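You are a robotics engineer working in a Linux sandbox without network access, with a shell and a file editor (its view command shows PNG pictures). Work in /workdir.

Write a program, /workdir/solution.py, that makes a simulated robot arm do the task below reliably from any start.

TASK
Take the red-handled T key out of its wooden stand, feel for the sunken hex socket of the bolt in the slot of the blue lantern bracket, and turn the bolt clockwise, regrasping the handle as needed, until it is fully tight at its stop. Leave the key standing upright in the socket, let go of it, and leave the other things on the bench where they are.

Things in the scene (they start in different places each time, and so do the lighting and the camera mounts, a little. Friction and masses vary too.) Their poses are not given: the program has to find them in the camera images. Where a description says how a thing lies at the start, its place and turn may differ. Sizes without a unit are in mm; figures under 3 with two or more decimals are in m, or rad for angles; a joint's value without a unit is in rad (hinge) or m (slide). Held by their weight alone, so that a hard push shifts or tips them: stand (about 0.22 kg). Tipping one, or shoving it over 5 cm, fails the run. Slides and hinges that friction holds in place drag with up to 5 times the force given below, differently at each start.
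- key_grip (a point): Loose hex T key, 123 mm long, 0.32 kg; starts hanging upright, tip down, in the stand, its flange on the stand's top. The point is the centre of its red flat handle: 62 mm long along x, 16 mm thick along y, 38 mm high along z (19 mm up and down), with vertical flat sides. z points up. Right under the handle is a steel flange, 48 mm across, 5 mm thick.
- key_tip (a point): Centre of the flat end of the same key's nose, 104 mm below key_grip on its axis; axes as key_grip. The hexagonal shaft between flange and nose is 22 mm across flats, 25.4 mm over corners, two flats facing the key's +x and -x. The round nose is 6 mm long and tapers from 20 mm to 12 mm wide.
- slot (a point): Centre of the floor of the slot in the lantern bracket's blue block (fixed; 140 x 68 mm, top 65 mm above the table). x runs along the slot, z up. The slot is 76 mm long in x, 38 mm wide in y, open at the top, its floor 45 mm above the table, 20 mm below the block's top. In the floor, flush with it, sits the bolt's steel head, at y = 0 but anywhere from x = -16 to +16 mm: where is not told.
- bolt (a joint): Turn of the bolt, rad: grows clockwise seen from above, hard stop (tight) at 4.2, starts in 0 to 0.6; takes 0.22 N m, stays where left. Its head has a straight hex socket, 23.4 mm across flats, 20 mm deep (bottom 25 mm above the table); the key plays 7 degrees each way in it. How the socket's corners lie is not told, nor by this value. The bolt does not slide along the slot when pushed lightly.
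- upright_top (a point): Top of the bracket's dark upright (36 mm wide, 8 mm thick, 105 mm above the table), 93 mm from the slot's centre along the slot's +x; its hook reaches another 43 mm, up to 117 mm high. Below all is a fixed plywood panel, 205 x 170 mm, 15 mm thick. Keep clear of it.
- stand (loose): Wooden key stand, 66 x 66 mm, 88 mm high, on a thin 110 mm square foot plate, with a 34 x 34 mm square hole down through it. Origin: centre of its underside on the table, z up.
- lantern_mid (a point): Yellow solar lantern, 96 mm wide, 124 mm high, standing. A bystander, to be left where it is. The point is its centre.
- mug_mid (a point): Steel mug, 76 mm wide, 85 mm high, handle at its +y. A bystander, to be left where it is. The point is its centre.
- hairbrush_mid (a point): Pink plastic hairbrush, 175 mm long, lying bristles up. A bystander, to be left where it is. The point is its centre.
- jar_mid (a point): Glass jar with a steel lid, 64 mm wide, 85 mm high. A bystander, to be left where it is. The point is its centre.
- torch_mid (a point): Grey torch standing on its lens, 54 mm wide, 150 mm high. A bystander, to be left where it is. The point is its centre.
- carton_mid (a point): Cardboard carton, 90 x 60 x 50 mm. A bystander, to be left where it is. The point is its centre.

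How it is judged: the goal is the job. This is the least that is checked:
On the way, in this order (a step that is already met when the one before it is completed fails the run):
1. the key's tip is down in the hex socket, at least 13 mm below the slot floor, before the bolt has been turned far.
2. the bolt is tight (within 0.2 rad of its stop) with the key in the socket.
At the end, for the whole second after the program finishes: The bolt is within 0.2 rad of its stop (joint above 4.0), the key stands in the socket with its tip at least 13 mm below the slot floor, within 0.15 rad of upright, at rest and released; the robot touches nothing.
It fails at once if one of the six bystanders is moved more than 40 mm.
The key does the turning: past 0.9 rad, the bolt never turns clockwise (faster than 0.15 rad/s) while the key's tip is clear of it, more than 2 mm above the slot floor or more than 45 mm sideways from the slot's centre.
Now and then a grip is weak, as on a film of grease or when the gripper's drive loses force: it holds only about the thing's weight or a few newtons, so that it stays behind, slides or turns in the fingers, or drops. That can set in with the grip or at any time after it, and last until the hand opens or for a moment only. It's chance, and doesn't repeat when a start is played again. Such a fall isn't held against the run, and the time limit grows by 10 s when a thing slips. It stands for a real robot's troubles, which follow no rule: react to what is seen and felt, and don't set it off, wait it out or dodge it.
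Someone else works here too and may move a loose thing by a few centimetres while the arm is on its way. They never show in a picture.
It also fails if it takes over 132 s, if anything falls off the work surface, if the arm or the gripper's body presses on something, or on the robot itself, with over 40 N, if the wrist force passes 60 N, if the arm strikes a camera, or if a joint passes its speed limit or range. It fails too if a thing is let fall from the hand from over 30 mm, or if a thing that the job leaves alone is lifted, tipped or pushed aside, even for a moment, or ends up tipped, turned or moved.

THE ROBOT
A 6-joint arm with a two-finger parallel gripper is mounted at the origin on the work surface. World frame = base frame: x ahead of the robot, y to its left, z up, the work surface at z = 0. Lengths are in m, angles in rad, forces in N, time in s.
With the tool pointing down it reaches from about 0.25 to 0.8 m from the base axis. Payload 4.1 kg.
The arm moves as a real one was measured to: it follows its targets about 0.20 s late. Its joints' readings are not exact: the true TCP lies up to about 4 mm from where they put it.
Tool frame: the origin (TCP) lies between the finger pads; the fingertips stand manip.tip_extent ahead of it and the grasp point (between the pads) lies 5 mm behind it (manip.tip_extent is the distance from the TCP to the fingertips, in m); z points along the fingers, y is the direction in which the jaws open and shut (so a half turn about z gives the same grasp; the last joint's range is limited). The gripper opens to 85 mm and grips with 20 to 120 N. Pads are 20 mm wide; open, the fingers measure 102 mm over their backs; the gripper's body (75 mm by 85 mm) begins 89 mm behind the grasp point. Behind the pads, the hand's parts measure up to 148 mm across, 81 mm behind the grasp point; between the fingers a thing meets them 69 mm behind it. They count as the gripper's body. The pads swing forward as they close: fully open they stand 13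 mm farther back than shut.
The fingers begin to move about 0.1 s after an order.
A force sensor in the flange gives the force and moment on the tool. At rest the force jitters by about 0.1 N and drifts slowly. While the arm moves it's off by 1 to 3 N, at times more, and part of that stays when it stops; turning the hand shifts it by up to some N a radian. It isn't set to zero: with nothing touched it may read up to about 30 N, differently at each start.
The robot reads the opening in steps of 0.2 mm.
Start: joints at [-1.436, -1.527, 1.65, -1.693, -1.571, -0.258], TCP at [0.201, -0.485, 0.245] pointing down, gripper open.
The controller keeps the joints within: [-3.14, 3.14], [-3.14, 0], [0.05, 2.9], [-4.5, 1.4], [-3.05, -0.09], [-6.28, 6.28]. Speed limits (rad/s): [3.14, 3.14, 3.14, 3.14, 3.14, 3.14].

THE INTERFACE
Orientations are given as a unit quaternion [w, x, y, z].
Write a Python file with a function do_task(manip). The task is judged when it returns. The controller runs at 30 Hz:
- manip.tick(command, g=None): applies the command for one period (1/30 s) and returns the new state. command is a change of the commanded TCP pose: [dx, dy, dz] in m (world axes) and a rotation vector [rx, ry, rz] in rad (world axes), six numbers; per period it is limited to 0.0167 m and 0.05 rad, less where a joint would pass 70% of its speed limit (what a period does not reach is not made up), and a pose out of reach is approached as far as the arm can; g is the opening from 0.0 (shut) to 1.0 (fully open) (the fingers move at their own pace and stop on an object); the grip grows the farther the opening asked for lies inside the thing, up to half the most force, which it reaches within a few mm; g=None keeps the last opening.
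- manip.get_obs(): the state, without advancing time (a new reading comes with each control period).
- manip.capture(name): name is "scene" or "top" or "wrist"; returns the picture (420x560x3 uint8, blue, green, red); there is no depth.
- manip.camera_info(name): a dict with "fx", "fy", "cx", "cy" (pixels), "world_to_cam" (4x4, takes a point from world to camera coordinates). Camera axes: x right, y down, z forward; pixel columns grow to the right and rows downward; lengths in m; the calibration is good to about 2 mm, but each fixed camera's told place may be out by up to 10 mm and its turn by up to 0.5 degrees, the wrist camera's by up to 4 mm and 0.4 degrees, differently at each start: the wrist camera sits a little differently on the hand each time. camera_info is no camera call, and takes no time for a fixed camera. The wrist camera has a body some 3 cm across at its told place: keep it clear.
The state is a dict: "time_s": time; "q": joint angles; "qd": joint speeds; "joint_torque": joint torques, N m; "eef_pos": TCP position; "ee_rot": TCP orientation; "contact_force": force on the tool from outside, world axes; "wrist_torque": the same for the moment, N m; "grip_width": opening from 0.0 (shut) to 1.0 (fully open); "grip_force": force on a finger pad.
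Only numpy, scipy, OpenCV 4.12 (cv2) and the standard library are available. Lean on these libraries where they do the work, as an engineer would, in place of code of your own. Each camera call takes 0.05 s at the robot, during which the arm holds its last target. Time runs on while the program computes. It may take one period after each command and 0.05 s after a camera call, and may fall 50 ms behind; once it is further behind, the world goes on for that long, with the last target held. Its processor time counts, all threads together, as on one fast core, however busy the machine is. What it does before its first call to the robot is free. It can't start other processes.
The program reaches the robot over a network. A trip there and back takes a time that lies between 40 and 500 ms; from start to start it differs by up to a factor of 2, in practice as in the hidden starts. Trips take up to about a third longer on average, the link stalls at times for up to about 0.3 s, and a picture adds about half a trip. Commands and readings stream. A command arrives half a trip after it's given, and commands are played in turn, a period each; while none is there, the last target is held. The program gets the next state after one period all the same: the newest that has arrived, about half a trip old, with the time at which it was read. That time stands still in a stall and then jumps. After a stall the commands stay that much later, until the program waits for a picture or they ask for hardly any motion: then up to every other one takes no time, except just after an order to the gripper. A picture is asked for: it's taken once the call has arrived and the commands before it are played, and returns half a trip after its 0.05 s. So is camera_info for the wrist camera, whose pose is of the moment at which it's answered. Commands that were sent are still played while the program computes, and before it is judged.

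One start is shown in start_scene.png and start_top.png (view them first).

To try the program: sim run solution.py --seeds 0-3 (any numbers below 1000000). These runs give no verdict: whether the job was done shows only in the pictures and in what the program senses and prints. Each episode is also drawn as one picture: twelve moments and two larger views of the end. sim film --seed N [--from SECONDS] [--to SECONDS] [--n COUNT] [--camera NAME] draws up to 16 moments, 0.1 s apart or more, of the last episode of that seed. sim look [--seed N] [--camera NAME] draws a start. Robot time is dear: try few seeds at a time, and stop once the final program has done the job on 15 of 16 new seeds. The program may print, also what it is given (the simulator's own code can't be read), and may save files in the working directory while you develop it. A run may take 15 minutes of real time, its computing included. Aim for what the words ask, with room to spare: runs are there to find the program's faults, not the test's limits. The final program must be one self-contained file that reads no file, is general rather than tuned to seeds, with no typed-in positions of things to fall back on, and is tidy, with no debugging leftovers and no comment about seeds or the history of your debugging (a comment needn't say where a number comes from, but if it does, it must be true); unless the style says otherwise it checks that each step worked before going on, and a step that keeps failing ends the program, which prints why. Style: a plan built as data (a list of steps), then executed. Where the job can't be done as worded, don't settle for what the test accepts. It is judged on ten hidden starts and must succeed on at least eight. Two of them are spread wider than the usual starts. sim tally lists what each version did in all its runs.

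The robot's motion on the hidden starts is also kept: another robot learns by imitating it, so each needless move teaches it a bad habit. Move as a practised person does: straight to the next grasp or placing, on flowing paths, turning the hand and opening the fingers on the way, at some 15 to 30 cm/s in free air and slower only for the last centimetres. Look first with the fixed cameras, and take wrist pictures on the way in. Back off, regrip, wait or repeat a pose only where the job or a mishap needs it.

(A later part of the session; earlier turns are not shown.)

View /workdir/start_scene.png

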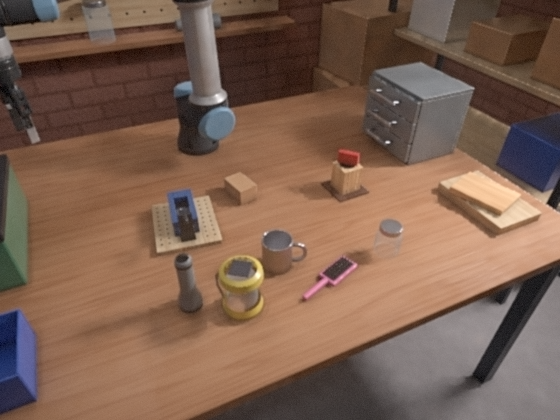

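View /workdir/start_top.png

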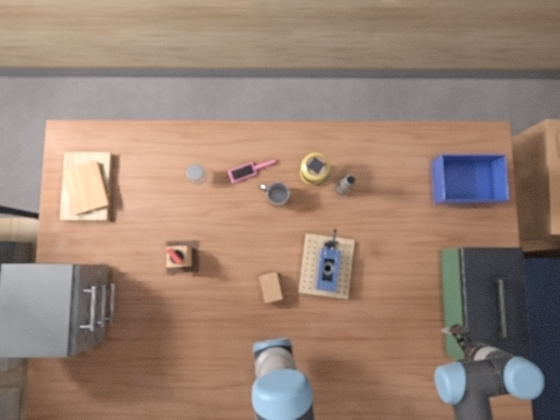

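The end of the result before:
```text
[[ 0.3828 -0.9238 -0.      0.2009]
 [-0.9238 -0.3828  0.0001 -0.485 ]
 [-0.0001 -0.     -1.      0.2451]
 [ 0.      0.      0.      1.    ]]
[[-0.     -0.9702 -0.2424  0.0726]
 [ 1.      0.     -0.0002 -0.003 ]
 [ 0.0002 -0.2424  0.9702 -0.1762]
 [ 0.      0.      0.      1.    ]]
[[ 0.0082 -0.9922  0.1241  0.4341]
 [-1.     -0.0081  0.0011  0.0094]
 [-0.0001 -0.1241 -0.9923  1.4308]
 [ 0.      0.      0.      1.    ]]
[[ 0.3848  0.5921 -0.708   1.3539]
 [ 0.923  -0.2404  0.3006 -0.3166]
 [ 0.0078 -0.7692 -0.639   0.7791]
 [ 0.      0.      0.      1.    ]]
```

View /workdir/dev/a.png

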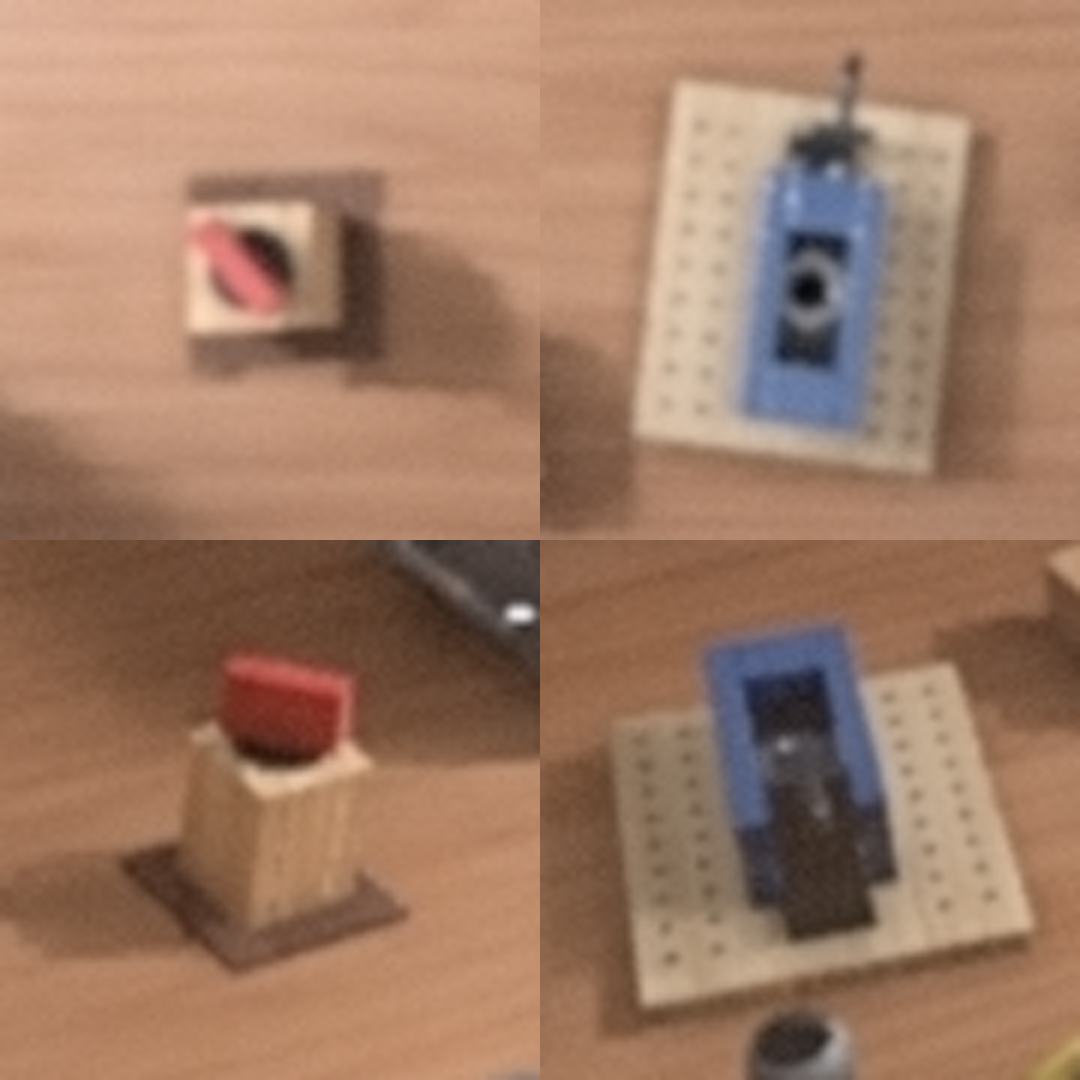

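```bash
cd /workdir; mkdir -p dev/top; for s in $(seq 0 35); do p=$(sim look --seed $s --camera top | sed 's/picture: //'); mv $p dev/top/$s.png; done; python3 -c "
import cv2,numpy as np
ims=[cv2.imread('dev/top/%d.png'%i)[110:350,130:430] for i in range(36)]
cv2.imwrite('dev/a.png',np.vstack([np.hstack(ims[i*6:i*6+6]) for i in range(6)]))"
cat > dev/fk.py <<'E'
import numpy as np
def fk(q):
    d=[.1625,0,0,.1333,.0997,.0996];a=[0,-.425,-.3922,0,0,0];al=[np.pi/2,0,0,np.pi/2,-np.pi/2,0]
    T=np.diag([-1.,-1,1,1])
    for i in range(6):
        c,s=np.cos(q[i]),np.sin(q[i]);ca,sa=np.cos(al[i]),np.sin(al[i])
        T=T@np.array([[c,-s*ca,s*sa,a[i]*c],[s,c*ca,-c*sa,a[i]*s],[0,sa,ca,d[i]],[0,0,0,1]])
    return T
if __name__=='__main__':print(fk([-1.436124, -1.527108,  1.64964 , -1.693188, -1.5708  , -0.258156]).round(4))
E
python3 dev/fk.py
```

View /workdir/dev/a.png

```text
[[-9.238e-01 -3.828e-01 -0.000e+00  2.002e-01]
 [-3.828e-01  9.238e-01  1.000e-04 -4.850e-01]
 [-0.000e+00  1.000e-04 -1.000e+00  4.395e-01]
 [ 0.000e+00  0.000e+00  0.000e+00  1.000e+00]]
```

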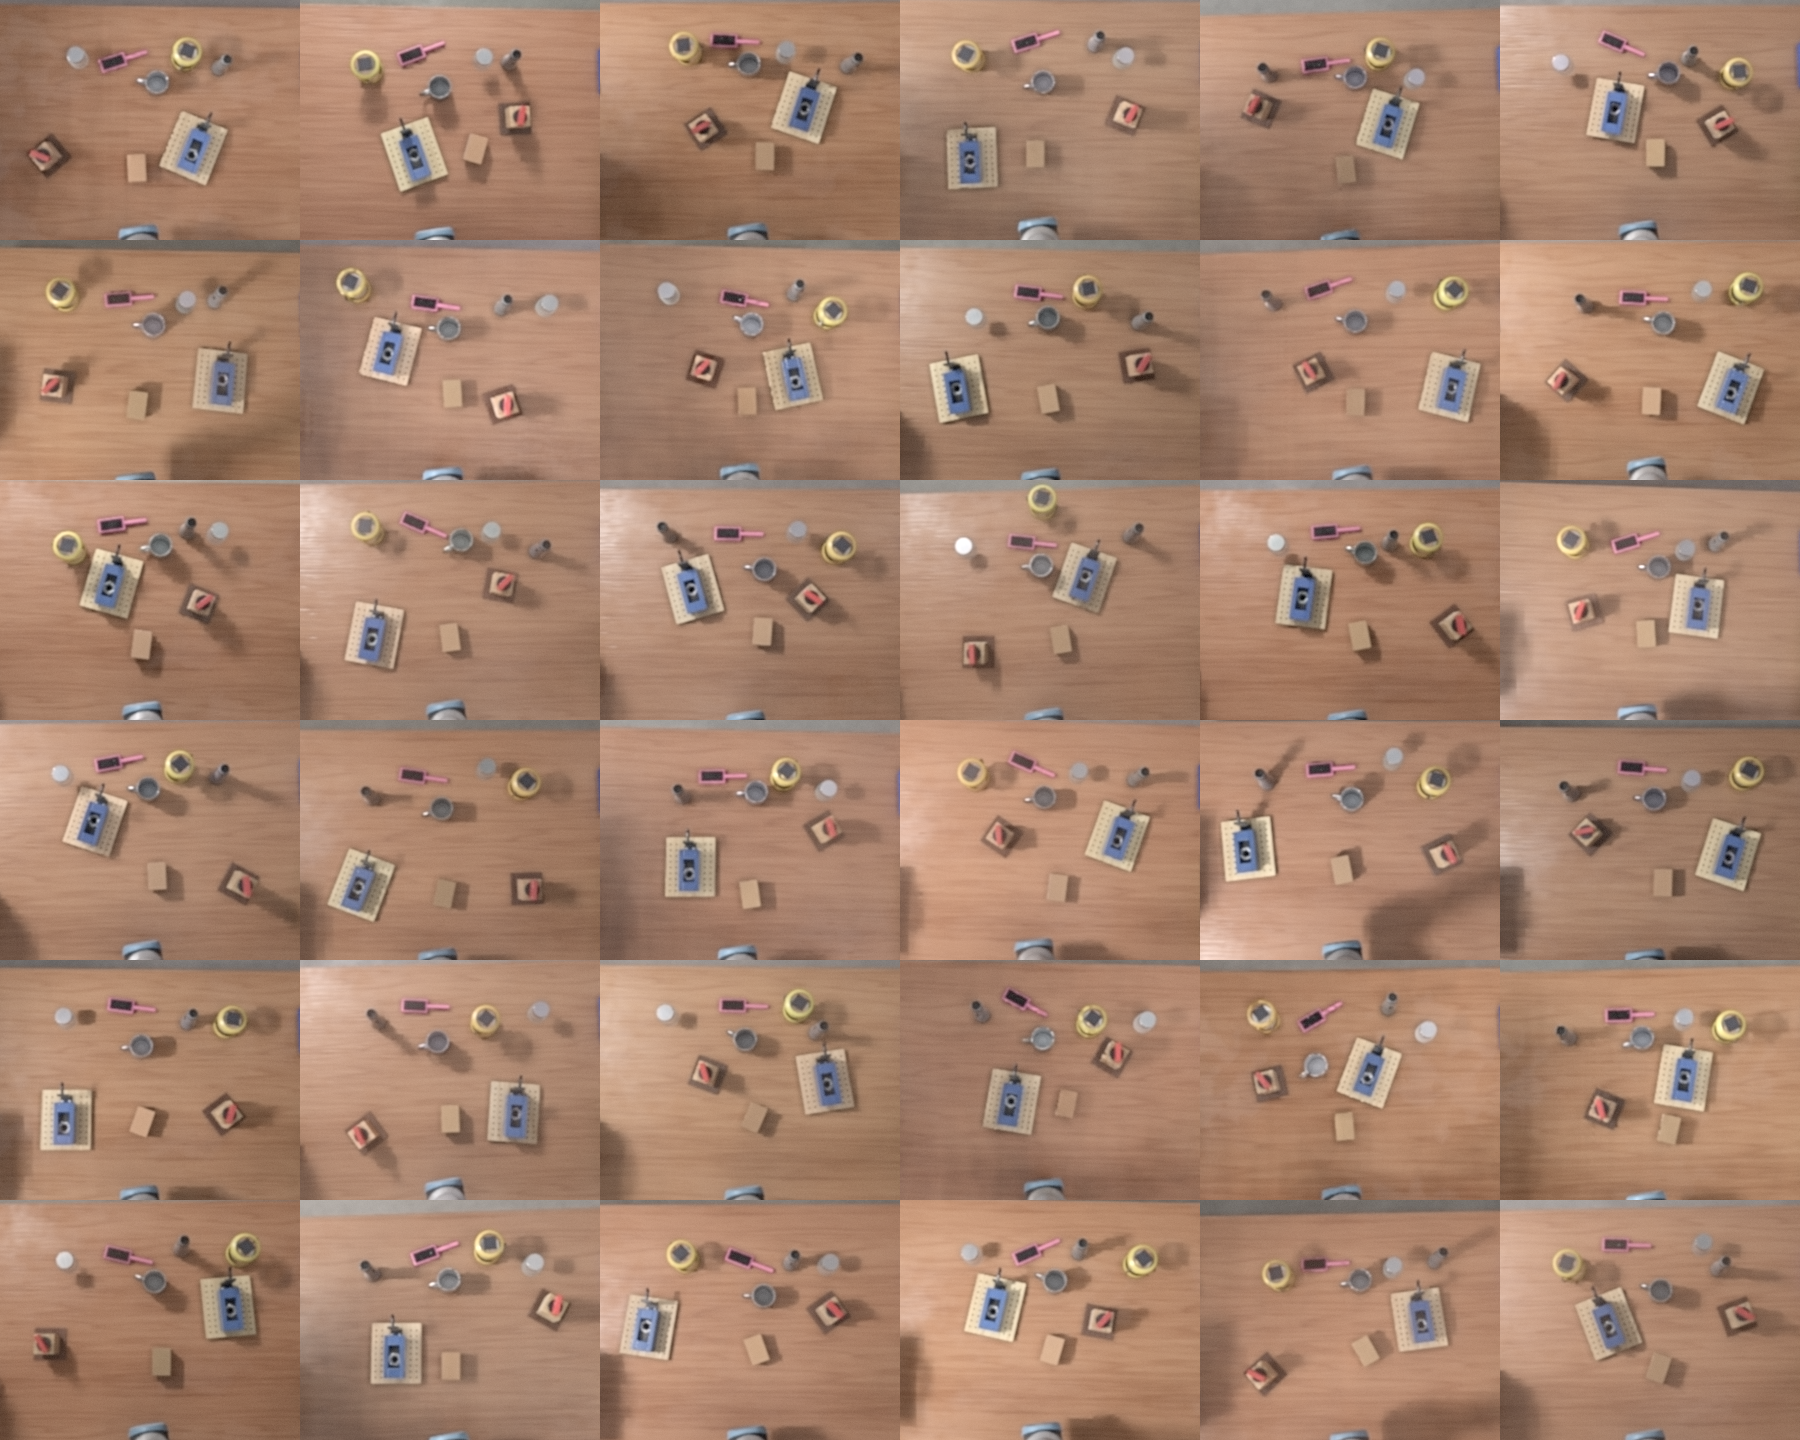

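```bash
cd /workdir; cat > dev/t1.py <<'E'
import cv2,numpy as np,pickle,glob
d=pickle.load(open(glob.glob('dev/s0_0*')[0],'rb'));info=d['top'][1]
def redness(im):
    f=im.astype(np.float32);b,g,r=f[...,0],f[...,1],f[...,2]
    return (r-g-1.0*np.abs(g-b))/(r+10)
def blueness(im):
    f=im.astype(np.float32);b,g,r=f[...,0],f[...,1],f[...,2]
    return (b-r)/(b+10)
out=[];o2=[]
for i in range(36):
    im=cv2.imread('dev/top/%d.png'%i);r=redness(im);b=blueness(im)
    n,l,st,c=cv2.connectedComponentsWithStats((r>0.28).astype(np.uint8))
    print(i,[(st[k,4],round(float(r[l==k].max()),2),round(float(r[l==k].mean()),2)) for k in range(1,n) if st[k,4]>8],end=' | ')
    n,l,st,c=cv2.connectedComponentsWithStats((b>0.15).astype(np.uint8))
    print([(int(st[k,4]),round(float(np.median(b[l==k])),2)) for k in range(1,n) if st[k,4]>200])
    out.append(np.dstack([np.clip(b*2,0,1),0*r,np.clip(r*2,0,1)])[110:350,130:430]*255)
cv2.imwrite('dev/a.png',np.vstack([np.hstack(out[i*6:i*6+6]) for i in range(6)]))
E
python3 dev/t1.py | sed 's/np.int32//g'
```

```text
0 [((19), 0.34, 0.3), ((39), 0.35, 0.31), ((12), 0.32, 0.29), ((156), 0.42, 0.36)] | [(3629, 0.52), (721, 0.3), (6920, 0.26), (1035, 0.25), (2538, 0.25)]
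1 [((43), 0.39, 0.33), ((36), 0.4, 0.32), ((151), 0.48, 0.39)] | [(3559, 0.54), (679, 0.28), (6977, 0.33), (982, 0.24), (2535, 0.24)]
2 [((121), 0.38, 0.31), ((131), 0.46, 0.38)] | [(3740, 0.51), (661, 0.3), (4073, 0.24), (1037, 0.24), (2619, 0.24)]
3 [((27), 0.33, 0.3), ((143), 0.45, 0.38)] | [(3565, 0.5), (642, 0.3), (8407, 0.31), (932, 0.24), (2435, 0.24)]
4 [((17), 0.32, 0.3), ((31), 0.36, 0.3), ((9), 0.31, 0.29), ((23), 0.33, 0.3), ((137), 0.46, 0.38)] | [(3471, 0.51), (685, 0.31), (7185, 0.29), (964, 0.24), (2353, 0.25)]
5 [((27), 0.36, 0.3), ((138), 0.46, 0.39)] | [(3557, 0.5), (728, 0.32), (8347, 0.32), (913, 0.24), (2411, 0.24)]
6 [((34), 0.35, 0.31), ((12), 0.35, 0.31), ((120), 0.42, 0.36)] | [(3561, 0.46), (450, 0.2), (6088, 0.22), (943, 0.22), (1643, 0.24)]
7 [((9), 0.34, 0.3), ((11), 0.34, 0.31), ((161), 0.45, 0.37)] | [(3794, 0.53), (684, 0.3), (5402, 0.25), (1055, 0.24), (2418, 0.23)]
8 [((13), 0.34, 0.3), ((36), 0.34, 0.3), ((10), 0.32, 0.3), ((131), 0.44, 0.38)] | [(3418, 0.48), (615, 0.26), (6831, 0.24), (906, 0.22), (2211, 0.23)]
9 [((18), 0.41, 0.33), ((13), 0.31, 0.3), ((150), 0.45, 0.38)] | [(3651, 0.48), (739, 0.32), (6234, 0.29), (1016, 0.25), (2424, 0.25)]
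10 [((10), 0.3, 0.29), ((33), 0.33, 0.3), ((13), 0.31, 0.3), ((114), 0.4, 0.34)] | [(3624, 0.52), (715, 0.28), (4756, 0.25), (990, 0.23), (2447, 0.23)]
11 [((20), 0.39, 0.31), ((45), 0.38, 0.31), ((10), 0.3, 0.3), ((118), 0.43, 0.36)] | [(3646, 0.55), (712, 0.29), (5924, 0.29), (910, 0.24), (2362, 0.24)]
12 [((97), 0.41, 0.33), ((137), 0.45, 0.37)] | [(3736, 0.49), (679, 0.3), (5528, 0.26), (1022, 0.25), (2621, 0.25)]
13 [((28), 0.34, 0.3), ((130), 0.43, 0.37)] | [(3587, 0.45), (5846, 0.27), (599, 0.25), (923, 0.24), (2483, 0.24)]
14 [((11), 0.29, 0.29), ((31), 0.36, 0.31), ((149), 0.48, 0.39)] | [(3777, 0.51), (713, 0.29), (5114, 0.3), (202, 0.19), (1046, 0.24), (2246, 0.25)]
15 [((25), 0.33, 0.3), ((117), 0.39, 0.34)] | [(3640, 0.51), (532, 0.24), (5852, 0.26), (923, 0.24), (2369, 0.24)]
16 [((87), 0.37, 0.32), ((192), 0.5, 0.4)] | [(3766, 0.5), (751, 0.33), (4702, 0.27), (1089, 0.25), (2531, 0.25)]
17 [((11), 0.35, 0.31), ((125), 0.43, 0.37)] | [(3479, 0.46), (553, 0.24), (7027, 0.24), (925, 0.23), (2212, 0.22)]
18 [((35), 0.38, 0.32), ((23), 0.33, 0.3), ((160), 0.46, 0.38)] | [(3706, 0.59), (638, 0.29), (6783, 0.3), (203, 0.2), (953, 0.25), (2534, 0.25)]
19 [((10), 0.33, 0.3), ((9), 0.3, 0.29), ((33), 0.36, 0.3), ((158), 0.43, 0.36)] | [(3422, 0.48), (6932, 0.26), (543, 0.22), (936, 0.24), (2372, 0.24)]
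20 [((27), 0.36, 0.3), ((37), 0.37, 0.32), ((116), 0.4, 0.35)] | [(3378, 0.45), (612, 0.29), (7010, 0.27), (935, 0.24), (2364, 0.24)]
21 [((12), 0.31, 0.29), ((66), 0.34, 0.3), ((108), 0.38, 0.34)] | [(3325, 0.5), (642, 0.29), (8812, 0.28), (856, 0.23), (2268, 0.22)]
22 [((31), 0.34, 0.31), ((46), 0.36, 0.3), ((154), 0.42, 0.36)] | [(3776, 0.53), (725, 0.31), (5607, 0.25), (964, 0.24), (2403, 0.25)]
23 [((17), 0.33, 0.3), ((14), 0.33, 0.3), ((101), 0.4, 0.35)] | [(3839, 0.55), (761, 0.32), (4395, 0.26), (1058, 0.25), (2450, 0.25)]
24 [((23), 0.35, 0.31), ((29), 0.41, 0.31), ((154), 0.47, 0.39)] | [(3393, 0.51), (614, 0.26), (7934, 0.28), (975, 0.25), (2417, 0.25)]
25 [((26), 0.34, 0.31), ((122), 0.43, 0.37)] | [(3452, 0.41), (618, 0.25), (6966, 0.26), (899, 0.24), (2312, 0.24)]
26 [((25), 0.33, 0.3), ((122), 0.45, 0.38)] | [(3574, 0.45), (655, 0.27), (5781, 0.28), (948, 0.24), (2421, 0.24)]
27 [((34), 0.34, 0.3), ((43), 0.34, 0.3), ((156), 0.47, 0.39)] | [(3504, 0.52), (593, 0.26), (6536, 0.26), (909, 0.23), (2262, 0.23)]
28 [((27), 0.33, 0.3), ((49), 0.34, 0.3), ((116), 0.43, 0.36)] | [(3484, 0.49), (555, 0.27), (6362, 0.23), (904, 0.23), (2290, 0.23)]
29 [((13), 0.36, 0.31), ((15), 0.35, 0.31), ((140), 0.45, 0.38)] | [(3642, 0.49), (703, 0.3), (4324, 0.24), (1049, 0.24), (2244, 0.24)]
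30 [((27), 0.37, 0.3), ((63), 0.4, 0.31), ((123), 0.44, 0.37)] | [(3740, 0.5), (745, 0.32), (4295, 0.27), (982, 0.24), (2592, 0.25)]
31 [((11), 0.32, 0.3), ((17), 0.35, 0.31), ((163), 0.48, 0.39)] | [(3829, 0.54), (673, 0.29), (3561, 0.25), (1077, 0.24), (2468, 0.24)]
32 [((9), 0.32, 0.3), ((71), 0.36, 0.3), ((181), 0.5, 0.4)] | [(3714, 0.54), (618, 0.23), (4421, 0.26), (1016, 0.24), (2478, 0.23)]
33 [((22), 0.33, 0.3), ((32), 0.36, 0.3), ((123), 0.43, 0.37)] | [(3740, 0.52), (701, 0.3), (5777, 0.28), (1016, 0.24), (2555, 0.24)]
34 [((13), 0.33, 0.3), ((13), 0.3, 0.29), ((39), 0.34, 0.3), ((21), 0.31, 0.29), ((16), 0.3, 0.29), ((14), 0.32, 0.3), ((128), 0.42, 0.36)] | [(3592, 0.48), (374, 0.2), (4088, 0.21), (852, 0.22), (1663, 0.22)]
35 [((27), 0.33, 0.3), ((126), 0.43, 0.36)] | [(3683, 0.49), (400, 0.21), (5410, 0.25), (1017, 0.24), (2321, 0.23)]
[ WARN:0@0.440] global loadsave.cpp:1063 imwrite_ Unsupported depth image for selected encoder is fallbacked to CV_8U.
```

View /workdir/dev/a.png

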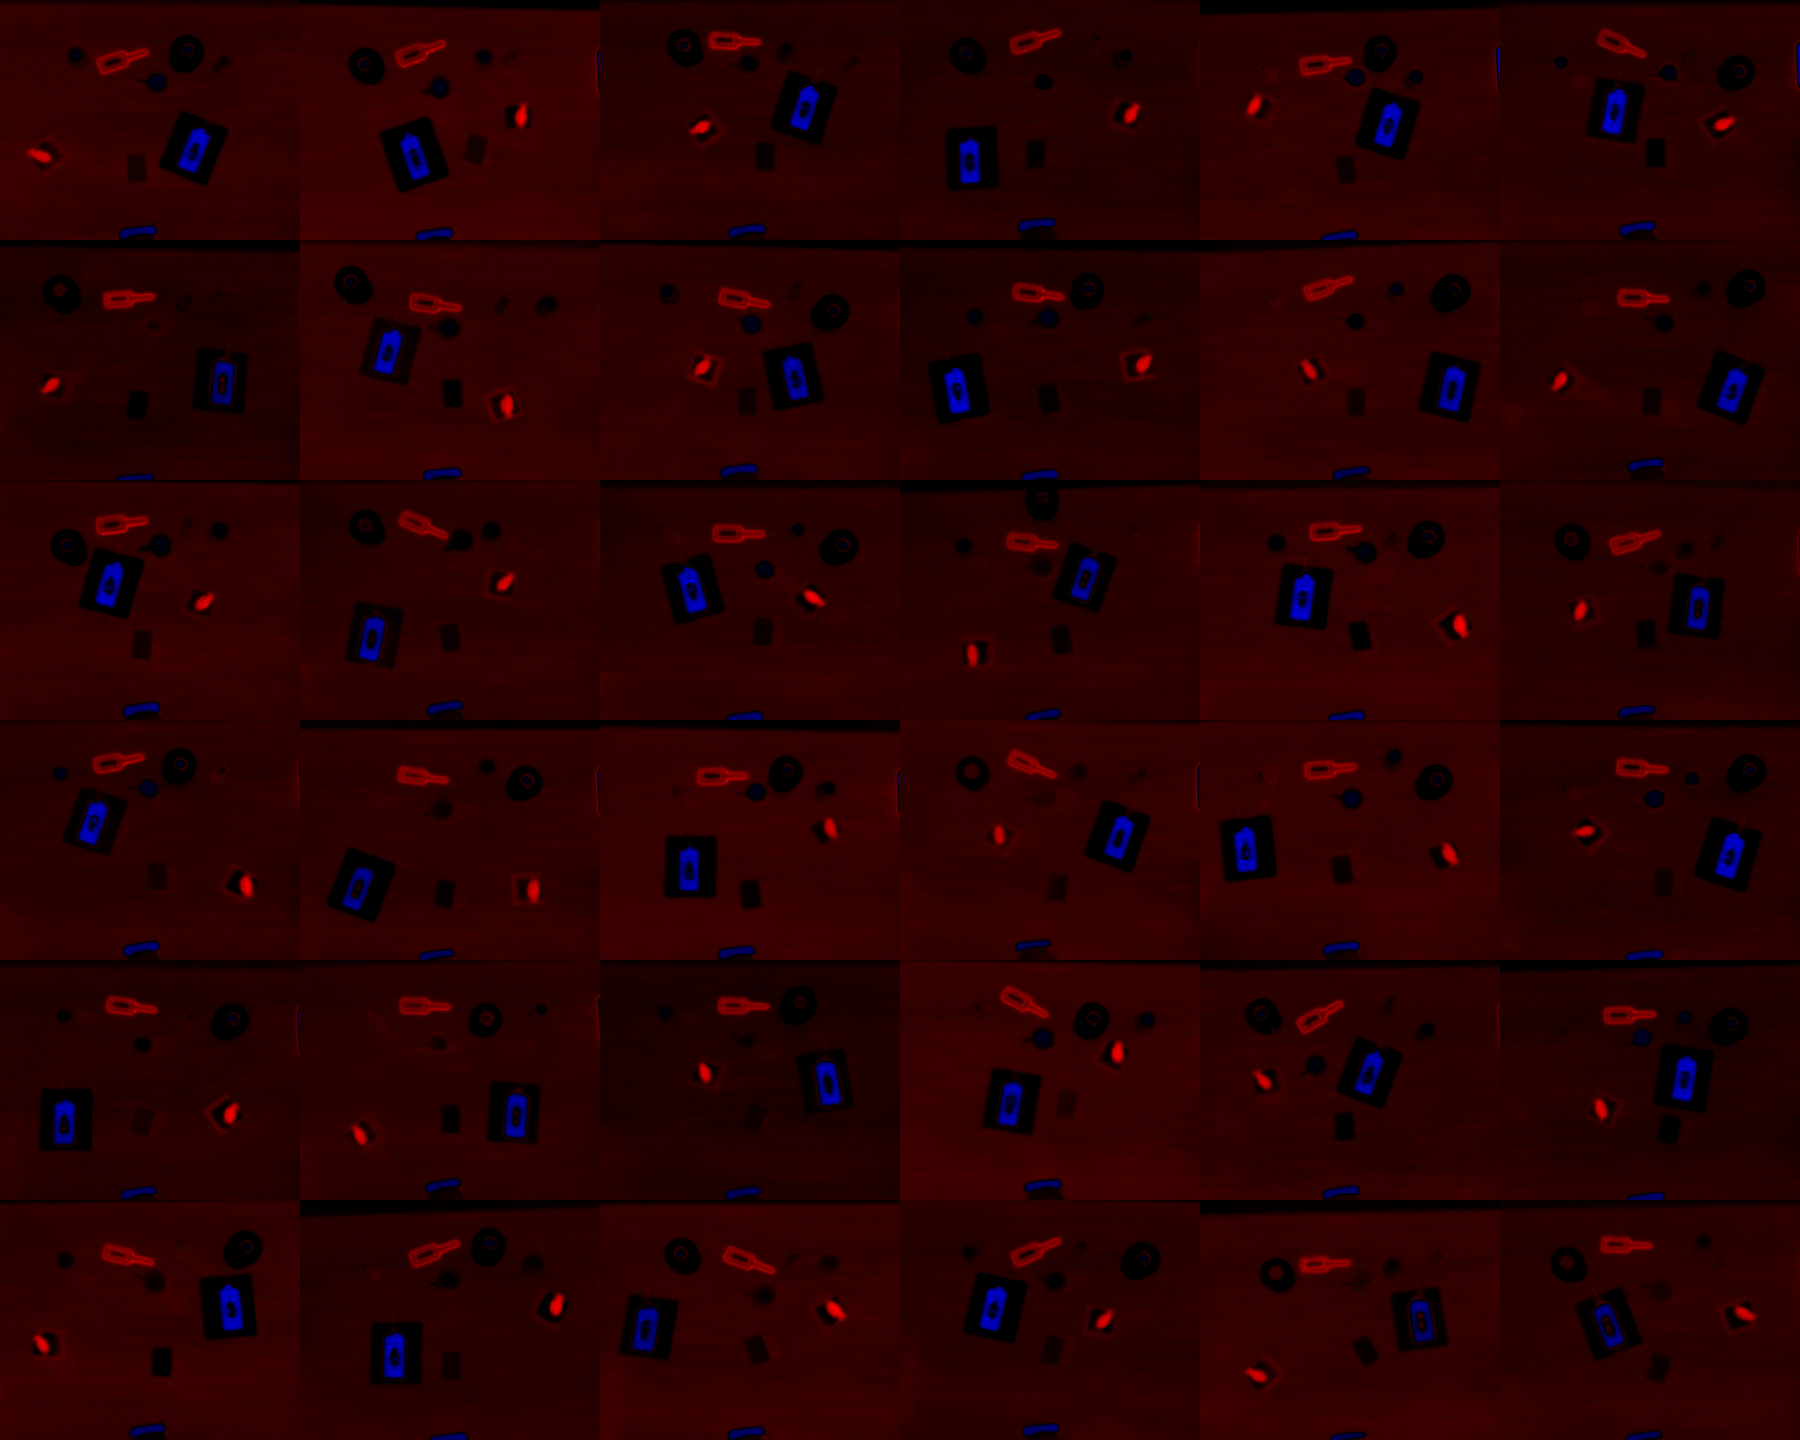

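```bash
cd /workdir; cat > dev/probe1.py <<'E'
import numpy as np, cv2, pickle, time, os
from scipy.spatial.transform import Rotation as Rot
def redness(im):
    f=im.astype(np.float32);b,g,r=f[...,0],f[...,1],f[...,2]
    return (r-g-1.0*np.abs(g-b))/(r+10)
def blueness(im):
    f=im.astype(np.float32);b,g,r=f[...,0],f[...,1],f[...,2]
    return (b-r)/(b+10)
def back(info,uv,z):
    T=np.linalg.inv(info['world_to_cam']);uv=np.atleast_2d(uv)
    d=np.c_[(uv[:,0]-info['cx'])/info['fx'],(uv[:,1]-info['cy'])/info['fy'],np.ones(len(uv))]@T[:3,:3].T
    return (T[:3,3]+d*((z-T[2,3])/d[:,2])[:,None])[:,:2]
def pca(P):
    c=P.mean(0);w,v=np.linalg.eigh(np.cov((P-c).T));a=np.arctan(v[1,1]/v[0,1]);return c,a,np.sqrt(12*w[::-1])
def key(im,info,z=0.125):
    r=redness(im);s=cv2.GaussianBlur(r,(0,0),2.5);y,x=np.unravel_index(s.argmax(),s.shape)
    n,l=cv2.connectedComponents((r>0.7*s.max()).astype(np.uint8));ys,xs=np.nonzero(l==l[y,x])
    return pca(back(info,np.c_[xs,ys],z))
def block(im,info):
    n,l,st,c=cv2.connectedComponentsWithStats((blueness(im)>0.1).astype(np.uint8));best=None
    for k in range(1,n):
        if st[k,4]<200: continue
        ys,xs=np.nonzero(l==k);c,a,sz=pca(back(info,np.c_[xs,ys],0.065))
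        e=abs(sz[0]-.15)+abs(sz[1]-.07)
        if np.hypot(*c)>.3 and(best is None or e<best[0]):best=(e,c,a,sz)
    return best[1:]
def do_task(m):
    log=[];pics=[]
    o=m.get_obs();R=Rot.from_quat(o['ee_rot'],scalar_first=True).as_matrix()
    cmd=np.r_[o['eef_pos'],np.arctan2(R[1,0],R[0,0])]
    def tick(p,g=None):
        d=p-cmd;cmd[:]=p;o=m.tick([d[0],d[1],d[2],0,0,d[3]],g);log.append((cmd.copy(),g,o));return o
    def move(p,T,g=None):
        a=cmd.copy();p=np.array(p,float);n=int(T*30)
        for i in range(1,n+1):
            s=i/n;tick(a+(p-a)*(s**3*(10-15*s+6*s*s)),g)
    def wait(T,g=None):
        for i in range(int(T*30)):tick(cmd.copy(),g)
    def pic(tag,n='wrist'):
        o0=m.get_obs();im=m.capture(n);o1=m.get_obs();inf=m.camera_info(n);o2=m.get_obs();pics.append(dict(tag=tag,im=im,info=inf,o0=o0,o1=o1,o2=o2,cmd=cmd.copy(),i=len(log)));return im,inf
    im,inf=pic('top','top');pic('start')
    k,ka,ks=key(im,inf);b,ba,bs=block(im,inf);print(k,ka,ks,b,ba,bs)
    move([*k,0.22,ka],3.5);pic('k22moving');wait(.5);im,inf=pic('k22')
    k,ka,ks=key(im,inf,.128);print(k,ka,ks)
    move([*k,0.16,ka],1.);wait(.6);im,inf=pic('k16')
    k,ka,ks=key(im,inf,.128);print(k,ka,ks)
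    move([*k,0.112,ka],1.);wait(.6);pic('k11')
    wait(1.2,0.0);pic('closed')
    move([*k,0.27,ka],1.5);wait(.5);pic('lifted')
    u=np.array([np.cos(ba),np.sin(ba)])
    move([*(b-.04*u),0.27,ba],2.5);move([*(b-.04*u),0.20,ba],1);wait(.5);pic('b40')
    move([*(b-.02*u),0.19,ba],.7);wait(.5);pic('b20')
    move([*(b),0.18,ba],.7);wait(.5);pic('b0')
    n=len([f for f in os.listdir('/workdir/dev') if f.startswith('p1_')])
    pickle.dump((log,pics),open('/workdir/dev/p1_%.0f.pkl'%(1e3*abs(k[1])),'wb'))
E
sim run dev/probe1.py --seeds 0-2; ls dev
```

```text
seed 0: ran (24.98 s)
  peaks (forces smoothed over 0.04 s; joint_speed as a share of its limit): {'wrist_N': 5.6, 'joint_speed': 0.47}
  printed:
    [0.41129894 0.34435879] 1.19786727166805 [0.06581224 0.02524901] [ 0.43178238 -0.15286837] -0.40138825376340015 [0.14639147 0.06860077]
    [0.40803484 0.34017747] 1.2433294138137359 [0.06209852 0.01611989]
    [0.40860032 0.34069418] 1.2458901844494361 [0.06369361 0.01570071]
seed 1: ran (26.98 s)
  peaks (forces smoothed over 0.04 s; joint_speed as a share of its limit): {'wrist_N': 5.21, 'joint_speed': 0.15}
  printed:
    [ 0.54096931 -0.23248275] -0.1871302844879463 [0.05536035 0.02622805] [0.40703004 0.10652761] 0.3485131988325121 [0.14813133 0.06488638]
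    [ 0.54847957 -0.2482928 ] -0.1627964351583218 [0.06138711 0.01593992]
    [ 0.54915641 -0.24872351] -0.1606733017794592 [0.06345847 0.01588194]
seed 2: ran (29.93 s)
  peaks (forces smoothed over 0.04 s; joint_speed as a share of its limit): {'wrist_N': 6.53, 'joint_speed': 0.32}
  printed:
    [0.49836382 0.17663966] -1.1322527188371414 [0.05152812 0.02645749] [ 0.56563222 -0.1586815 ] -0.33132701416305943 [0.14755848 0.06680325]
    [0.49410473 0.17340707] -1.0530818474094774 [0.0610772  0.01566275]
    [0.4940578  0.17303525] -1.0427335783038834 [0.06159347 0.01493769]
seed 0 drawn, picture: /workdir/pics/film_4_0.png
seed 1 drawn, picture: /workdir/pics/film_4_1.png
seed 2 drawn, picture: /workdir/pics/film_4_2.png
3 run
a.png
fk.py
g.py
p1_173.pkl
p1_249.pkl
p1_341.pkl
probe0.py
probe1.py
s0_0_1081.pkl
t1.py
top
```

```bash
cd /workdir; cat > dev/v1.py <<'E'
import pickle,glob,numpy as np,cv2
from scipy.spatial.transform import Rotation as R
np.set_printoptions(precision=4,suppress=True,linewidth=200)
def TT(o):
    T=np.eye(4);T[:3,:3]=R.from_quat(o['ee_rot'],scalar_first=True).as_matrix();T[:3,3]=o['eef_pos'];return T
rows=[]
for f in ['341','249','173']:
    log,pics=pickle.load(open('dev/p1_%s.pkl'%f,'rb'))
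    for p in pics[1:]:
        X=np.linalg.inv(TT(p['o2']))@np.linalg.inv(p['info']['world_to_cam'])
        print(p['tag'],[round(p[k]['time_s'],3) for k in('o0','o1','o2')],X[:3,3],R.from_matrix(X[:3,:3]).as_euler('xyz',degrees=True),(p['o1']['eef_pos']-p['cmd'][:3])*1e3,p['o1']['contact_force'],p['o1']['wrist_torque'],round(p['o1']['grip_width']*85,2),round(p['o1']['grip_force'],1))
    print(p['info']['fx'],p['info']['cx'],p['info']['cy'])
    P={p['tag']:p['im'] for p in pics}
    rows.append([P[t] for t in('k22moving','k16','closed','b40','b20','b0')])
cv2.imwrite('dev/a.png',np.vstack([np.hstack(r[:3]) for r in rows]))
cv2.imwrite('dev/b.png',np.vstack([np.hstack(r[3:]) for r in rows]))
E
python3 dev/v1.py
```

View /workdir/dev/a.png

View /workdir/dev/b.png

```text
start [0.267, 0.658, 0.9] [ 0.0726 -0.003  -0.1762] [-14.0311  -0.0079  90.0027] [0.0272 0.0073 0.0381] [  7.3975  14.3362 -24.0367] [ 0.4625 -0.0299  0.1342] 85.01 0.0
k22moving [4.433, 4.833, 5.083] [ 0.0726 -0.003  -0.1762] [-14.0282  -0.0095  90.0031] [-0.1759 -0.7812  0.0046] [ -1.2995   0.8963 -24.3335] [-0.1057 -0.1433 -0.0006] 85.01 0.0
k22 [5.542, 5.958, 6.2] [ 0.0726 -0.003  -0.1762] [-14.0318  -0.0118  90.0032] [ 0.0278 -0.0201  0.0041] [ -1.6214   1.0678 -24.7367] [-0.1181 -0.1242  0.0117] 85.01 0.0
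k16 [7.8, 8.2, 8.458] [ 0.0726 -0.003  -0.1762] [-14.0313  -0.0131  90.0036] [-0.0008  0.0026  0.032 ] [ -0.1767   1.2115 -24.1846] [-0.0935 -0.1704 -0.0001] 85.01 0.0
k11 [10.025, 10.483, 10.708] [ 0.0726 -0.003  -0.1762] [-14.0332  -0.016   90.0046] [ 0.0029 -0.0003  0.0303] [ -0.7158   0.5352 -23.4887] [-0.097  -0.1545 -0.0031] 85.01 0.0
closed [11.9, 12.325, 12.592] [ 0.0726 -0.003  -0.1763] [-14.0253  -0.0087  90.0037] [0.2029 0.0451 0.3021] [ -1.2028   0.8358 -20.0869] [-0.1295 -0.0281  0.0082] 13.13 61.2
lifted [14.583, 15.008, 15.242] [ 0.0726 -0.003  -0.1762] [-14.0279  -0.0076  90.0012] [-0.1351 -0.083  -0.362 ] [ -1.154    0.6856 -28.2461] [-0.1096 -0.1659 -0.0011] 13.13 60.5
b40 [19.217, 19.633, 19.867] [ 0.0726 -0.003  -0.1762] [-14.0305  -0.0113  90.0034] [-0.149   0.1054 -0.2538] [  1.2334  13.6924 -27.8746] [0.2836 0.1078 0.0757] 13.13 60.5
b20 [21.083, 21.475, 21.733] [ 0.0726 -0.003  -0.1762] [-14.0305  -0.0107  90.0034] [-0.1733  0.1327 -0.2931] [  0.6055  13.5644 -27.469 ] [0.2889 0.1227 0.0759] 13.13 60.5
b0 [22.908, 23.325, 23.55] [ 0.0726 -0.003  -0.1762] [-14.0313  -0.0103  90.0027] [-0.188   0.1377 -0.2745] [  0.5112  13.067  -27.6699] [0.2705 0.1191 0.0762] 13.13 60.5
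471.3940180202396 284.72365162624703 217.92918583900442
start [0.35, 0.775, 1.133] [ 0.0726 -0.003  -0.1762] [-14.0297  -0.0104  90.0027] [-0.022   0.0117  0.0074] [  2.0105 -13.7759  -6.4358] [0.0403 0.0046 0.0138] 85.01 0.0
k22moving [4.6, 5.142, 5.442] [ 0.0726 -0.003  -0.1762] [-14.0281  -0.0105  90.0043] [-0.2696 -0.1438  0.0132] [ 4.6285 -8.9126 -5.7116] [ 0.0035  0.0568 -0.0924] 85.01 0.0
k22 [5.958, 6.467, 6.775] [ 0.0726 -0.003  -0.1762] [-14.0301  -0.0107  90.0001] [0.0155 0.0303 0.0303] [ 4.3301 -8.3505 -5.764 ] [ 0.0028  0.0658 -0.0933] 85.01 0.0
k16 [8.367, 8.9, 9.183] [ 0.0726 -0.003  -0.1762] [-14.0323  -0.0124  90.0023] [-0.0028 -0.0146  0.007 ] [ 4.2723 -8.3073 -5.4759] [ 0.0068  0.069  -0.1009] 85.01 0.0
k11 [10.808, 11.333, 11.658] [ 0.0726 -0.003  -0.1762] [-14.0345  -0.0112  90.0051] [-0.0203  0.0171 -0.0221] [ 4.8336 -8.4524 -6.0971] [ 0.0012  0.0691 -0.0808] 85.01 0.0
closed [12.867, 13.375, 13.725] [ 0.0726 -0.003  -0.1762] [-14.0305  -0.0101  90.0007] [ 0.1641 -0.1184  0.3523] [ 4.5216 -7.7199 -2.2997] [ 0.0404  0.1301 -0.0873] 12.97 61.6
lifted [15.733, 16.217, 16.592] [ 0.0726 -0.003  -0.1762] [-14.0293  -0.0108  90.0003] [-0.0932  0.0282 -0.2827] [ 3.936  -8.7247 -9.196 ] [ 0.0186  0.0809 -0.0922] 12.97 60.9
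b40 [20.6, 21.117, 21.408] [ 0.0726 -0.003  -0.1762] [-14.03    -0.0098  90.0049] [-0.1397  0.0165 -0.1639] [ 3.4853 -6.5507 -8.3991] [-0.0385  0.0737 -0.1062] 12.97 60.9
b20 [22.642, 23.2, 23.508] [ 0.0726 -0.003  -0.1762] [-14.0332  -0.0122  90.0042] [-0.1535  0.0243 -0.1709] [ 3.3565 -5.3118 -8.3916] [-0.0324  0.0776 -0.0946] 12.97 60.9
b0 [24.725, 25.242, 25.533] [ 0.0726 -0.003  -0.1762] [-14.03    -0.0087  90.0042] [-0.1742  0.0103 -0.1931] [ 3.6678 -5.8635 -8.6557] [-0.0265  0.0847 -0.104 ] 12.97 60.9
471.3940180202396 284.72365162624703 217.92918583900442
start [0.417, 1.1, 1.492] [ 0.0726 -0.003  -0.1762] [-14.0322  -0.0117  90.0048] [-0.0264 -0.0248  0.0237] [ -0.3908  -5.1315 -20.6043] [ 0.1253 -0.3038  0.0682] 85.01 0.0
k22moving [4.967, 5.708, 6.142] [ 0.0726 -0.003  -0.1762] [-14.0314  -0.0076  90.0015] [-0.1701 -0.3733 -0.0044] [ -0.3541  -5.6573 -20.1811] [ 0.1541 -0.2982  0.0779] 85.01 0.0
k22 [6.65, 7.3, 7.725] [ 0.0726 -0.003  -0.1762] [-14.0311  -0.0104  90.005 ] [-0.0123 -0.0301  0.0159] [ -0.6302  -5.4968 -20.3741] [ 0.1473 -0.3049  0.0746] 85.01 0.0
k16 [9.317, 9.992, 10.4] [ 0.0726 -0.003  -0.1762] [-14.0324  -0.0091  89.9985] [-0.0019 -0.0228  0.0368] [ -0.6512  -5.1972 -20.1711] [ 0.1691 -0.2883  0.0751] 85.01 0.0
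k11 [12.008, 12.675, 13.067] [ 0.0726 -0.003  -0.1762] [-14.0306  -0.0127  90.0024] [-0.0084 -0.0227  0.0297] [ -0.0644  -5.2061 -20.4784] [ 0.1666 -0.2844  0.0731] 85.01 0.0
closed [14.258, 14.908, 15.417] [ 0.0726 -0.003  -0.1762] [-14.0289  -0.0102  90.0032] [ 0.1755 -0.0022  0.3572] [ -0.5682  -5.1744 -15.636 ] [ 0.1378 -0.015   0.0761] 12.97 61.5
lifted [17.425, 18.033, 18.467] [ 0.0726 -0.003  -0.1762] [-14.0304  -0.0106  90.0044] [-0.1675 -0.0245 -0.3492] [ -0.4505  -5.2971 -24.7684] [ 0.1703 -0.2968  0.0725] 12.97 60.6
b40 [22.358, 23.2, 23.608] [ 0.0726 -0.003  -0.1762] [-14.0299  -0.0116  90.0031] [-0.1905  0.0705 -0.3228] [ -0.5068  -3.6621 -24.0095] [ 0.3128 -0.145   0.0177] 12.97 60.6
b20 [24.858, 25.7, 26.117] [ 0.0726 -0.003  -0.1762] [-14.0312  -0.0119  90.0017] [-0.2128  0.083  -0.3943] [ -0.809   -3.5222 -24.7493] [ 0.3213 -0.1337  0.0139] 12.97 60.6
b0 [27.325, 27.975, 28.408] [ 0.0726 -0.003  -0.1762] [-14.0307  -0.007   90.0024] [-0.1916  0.1023 -0.3556] [ -0.4114  -3.7693 -24.1154] [ 0.3195 -0.1401  0.0177] 12.97 60.6
471.3940180202396 284.72365162624703 217.92918583900442
```

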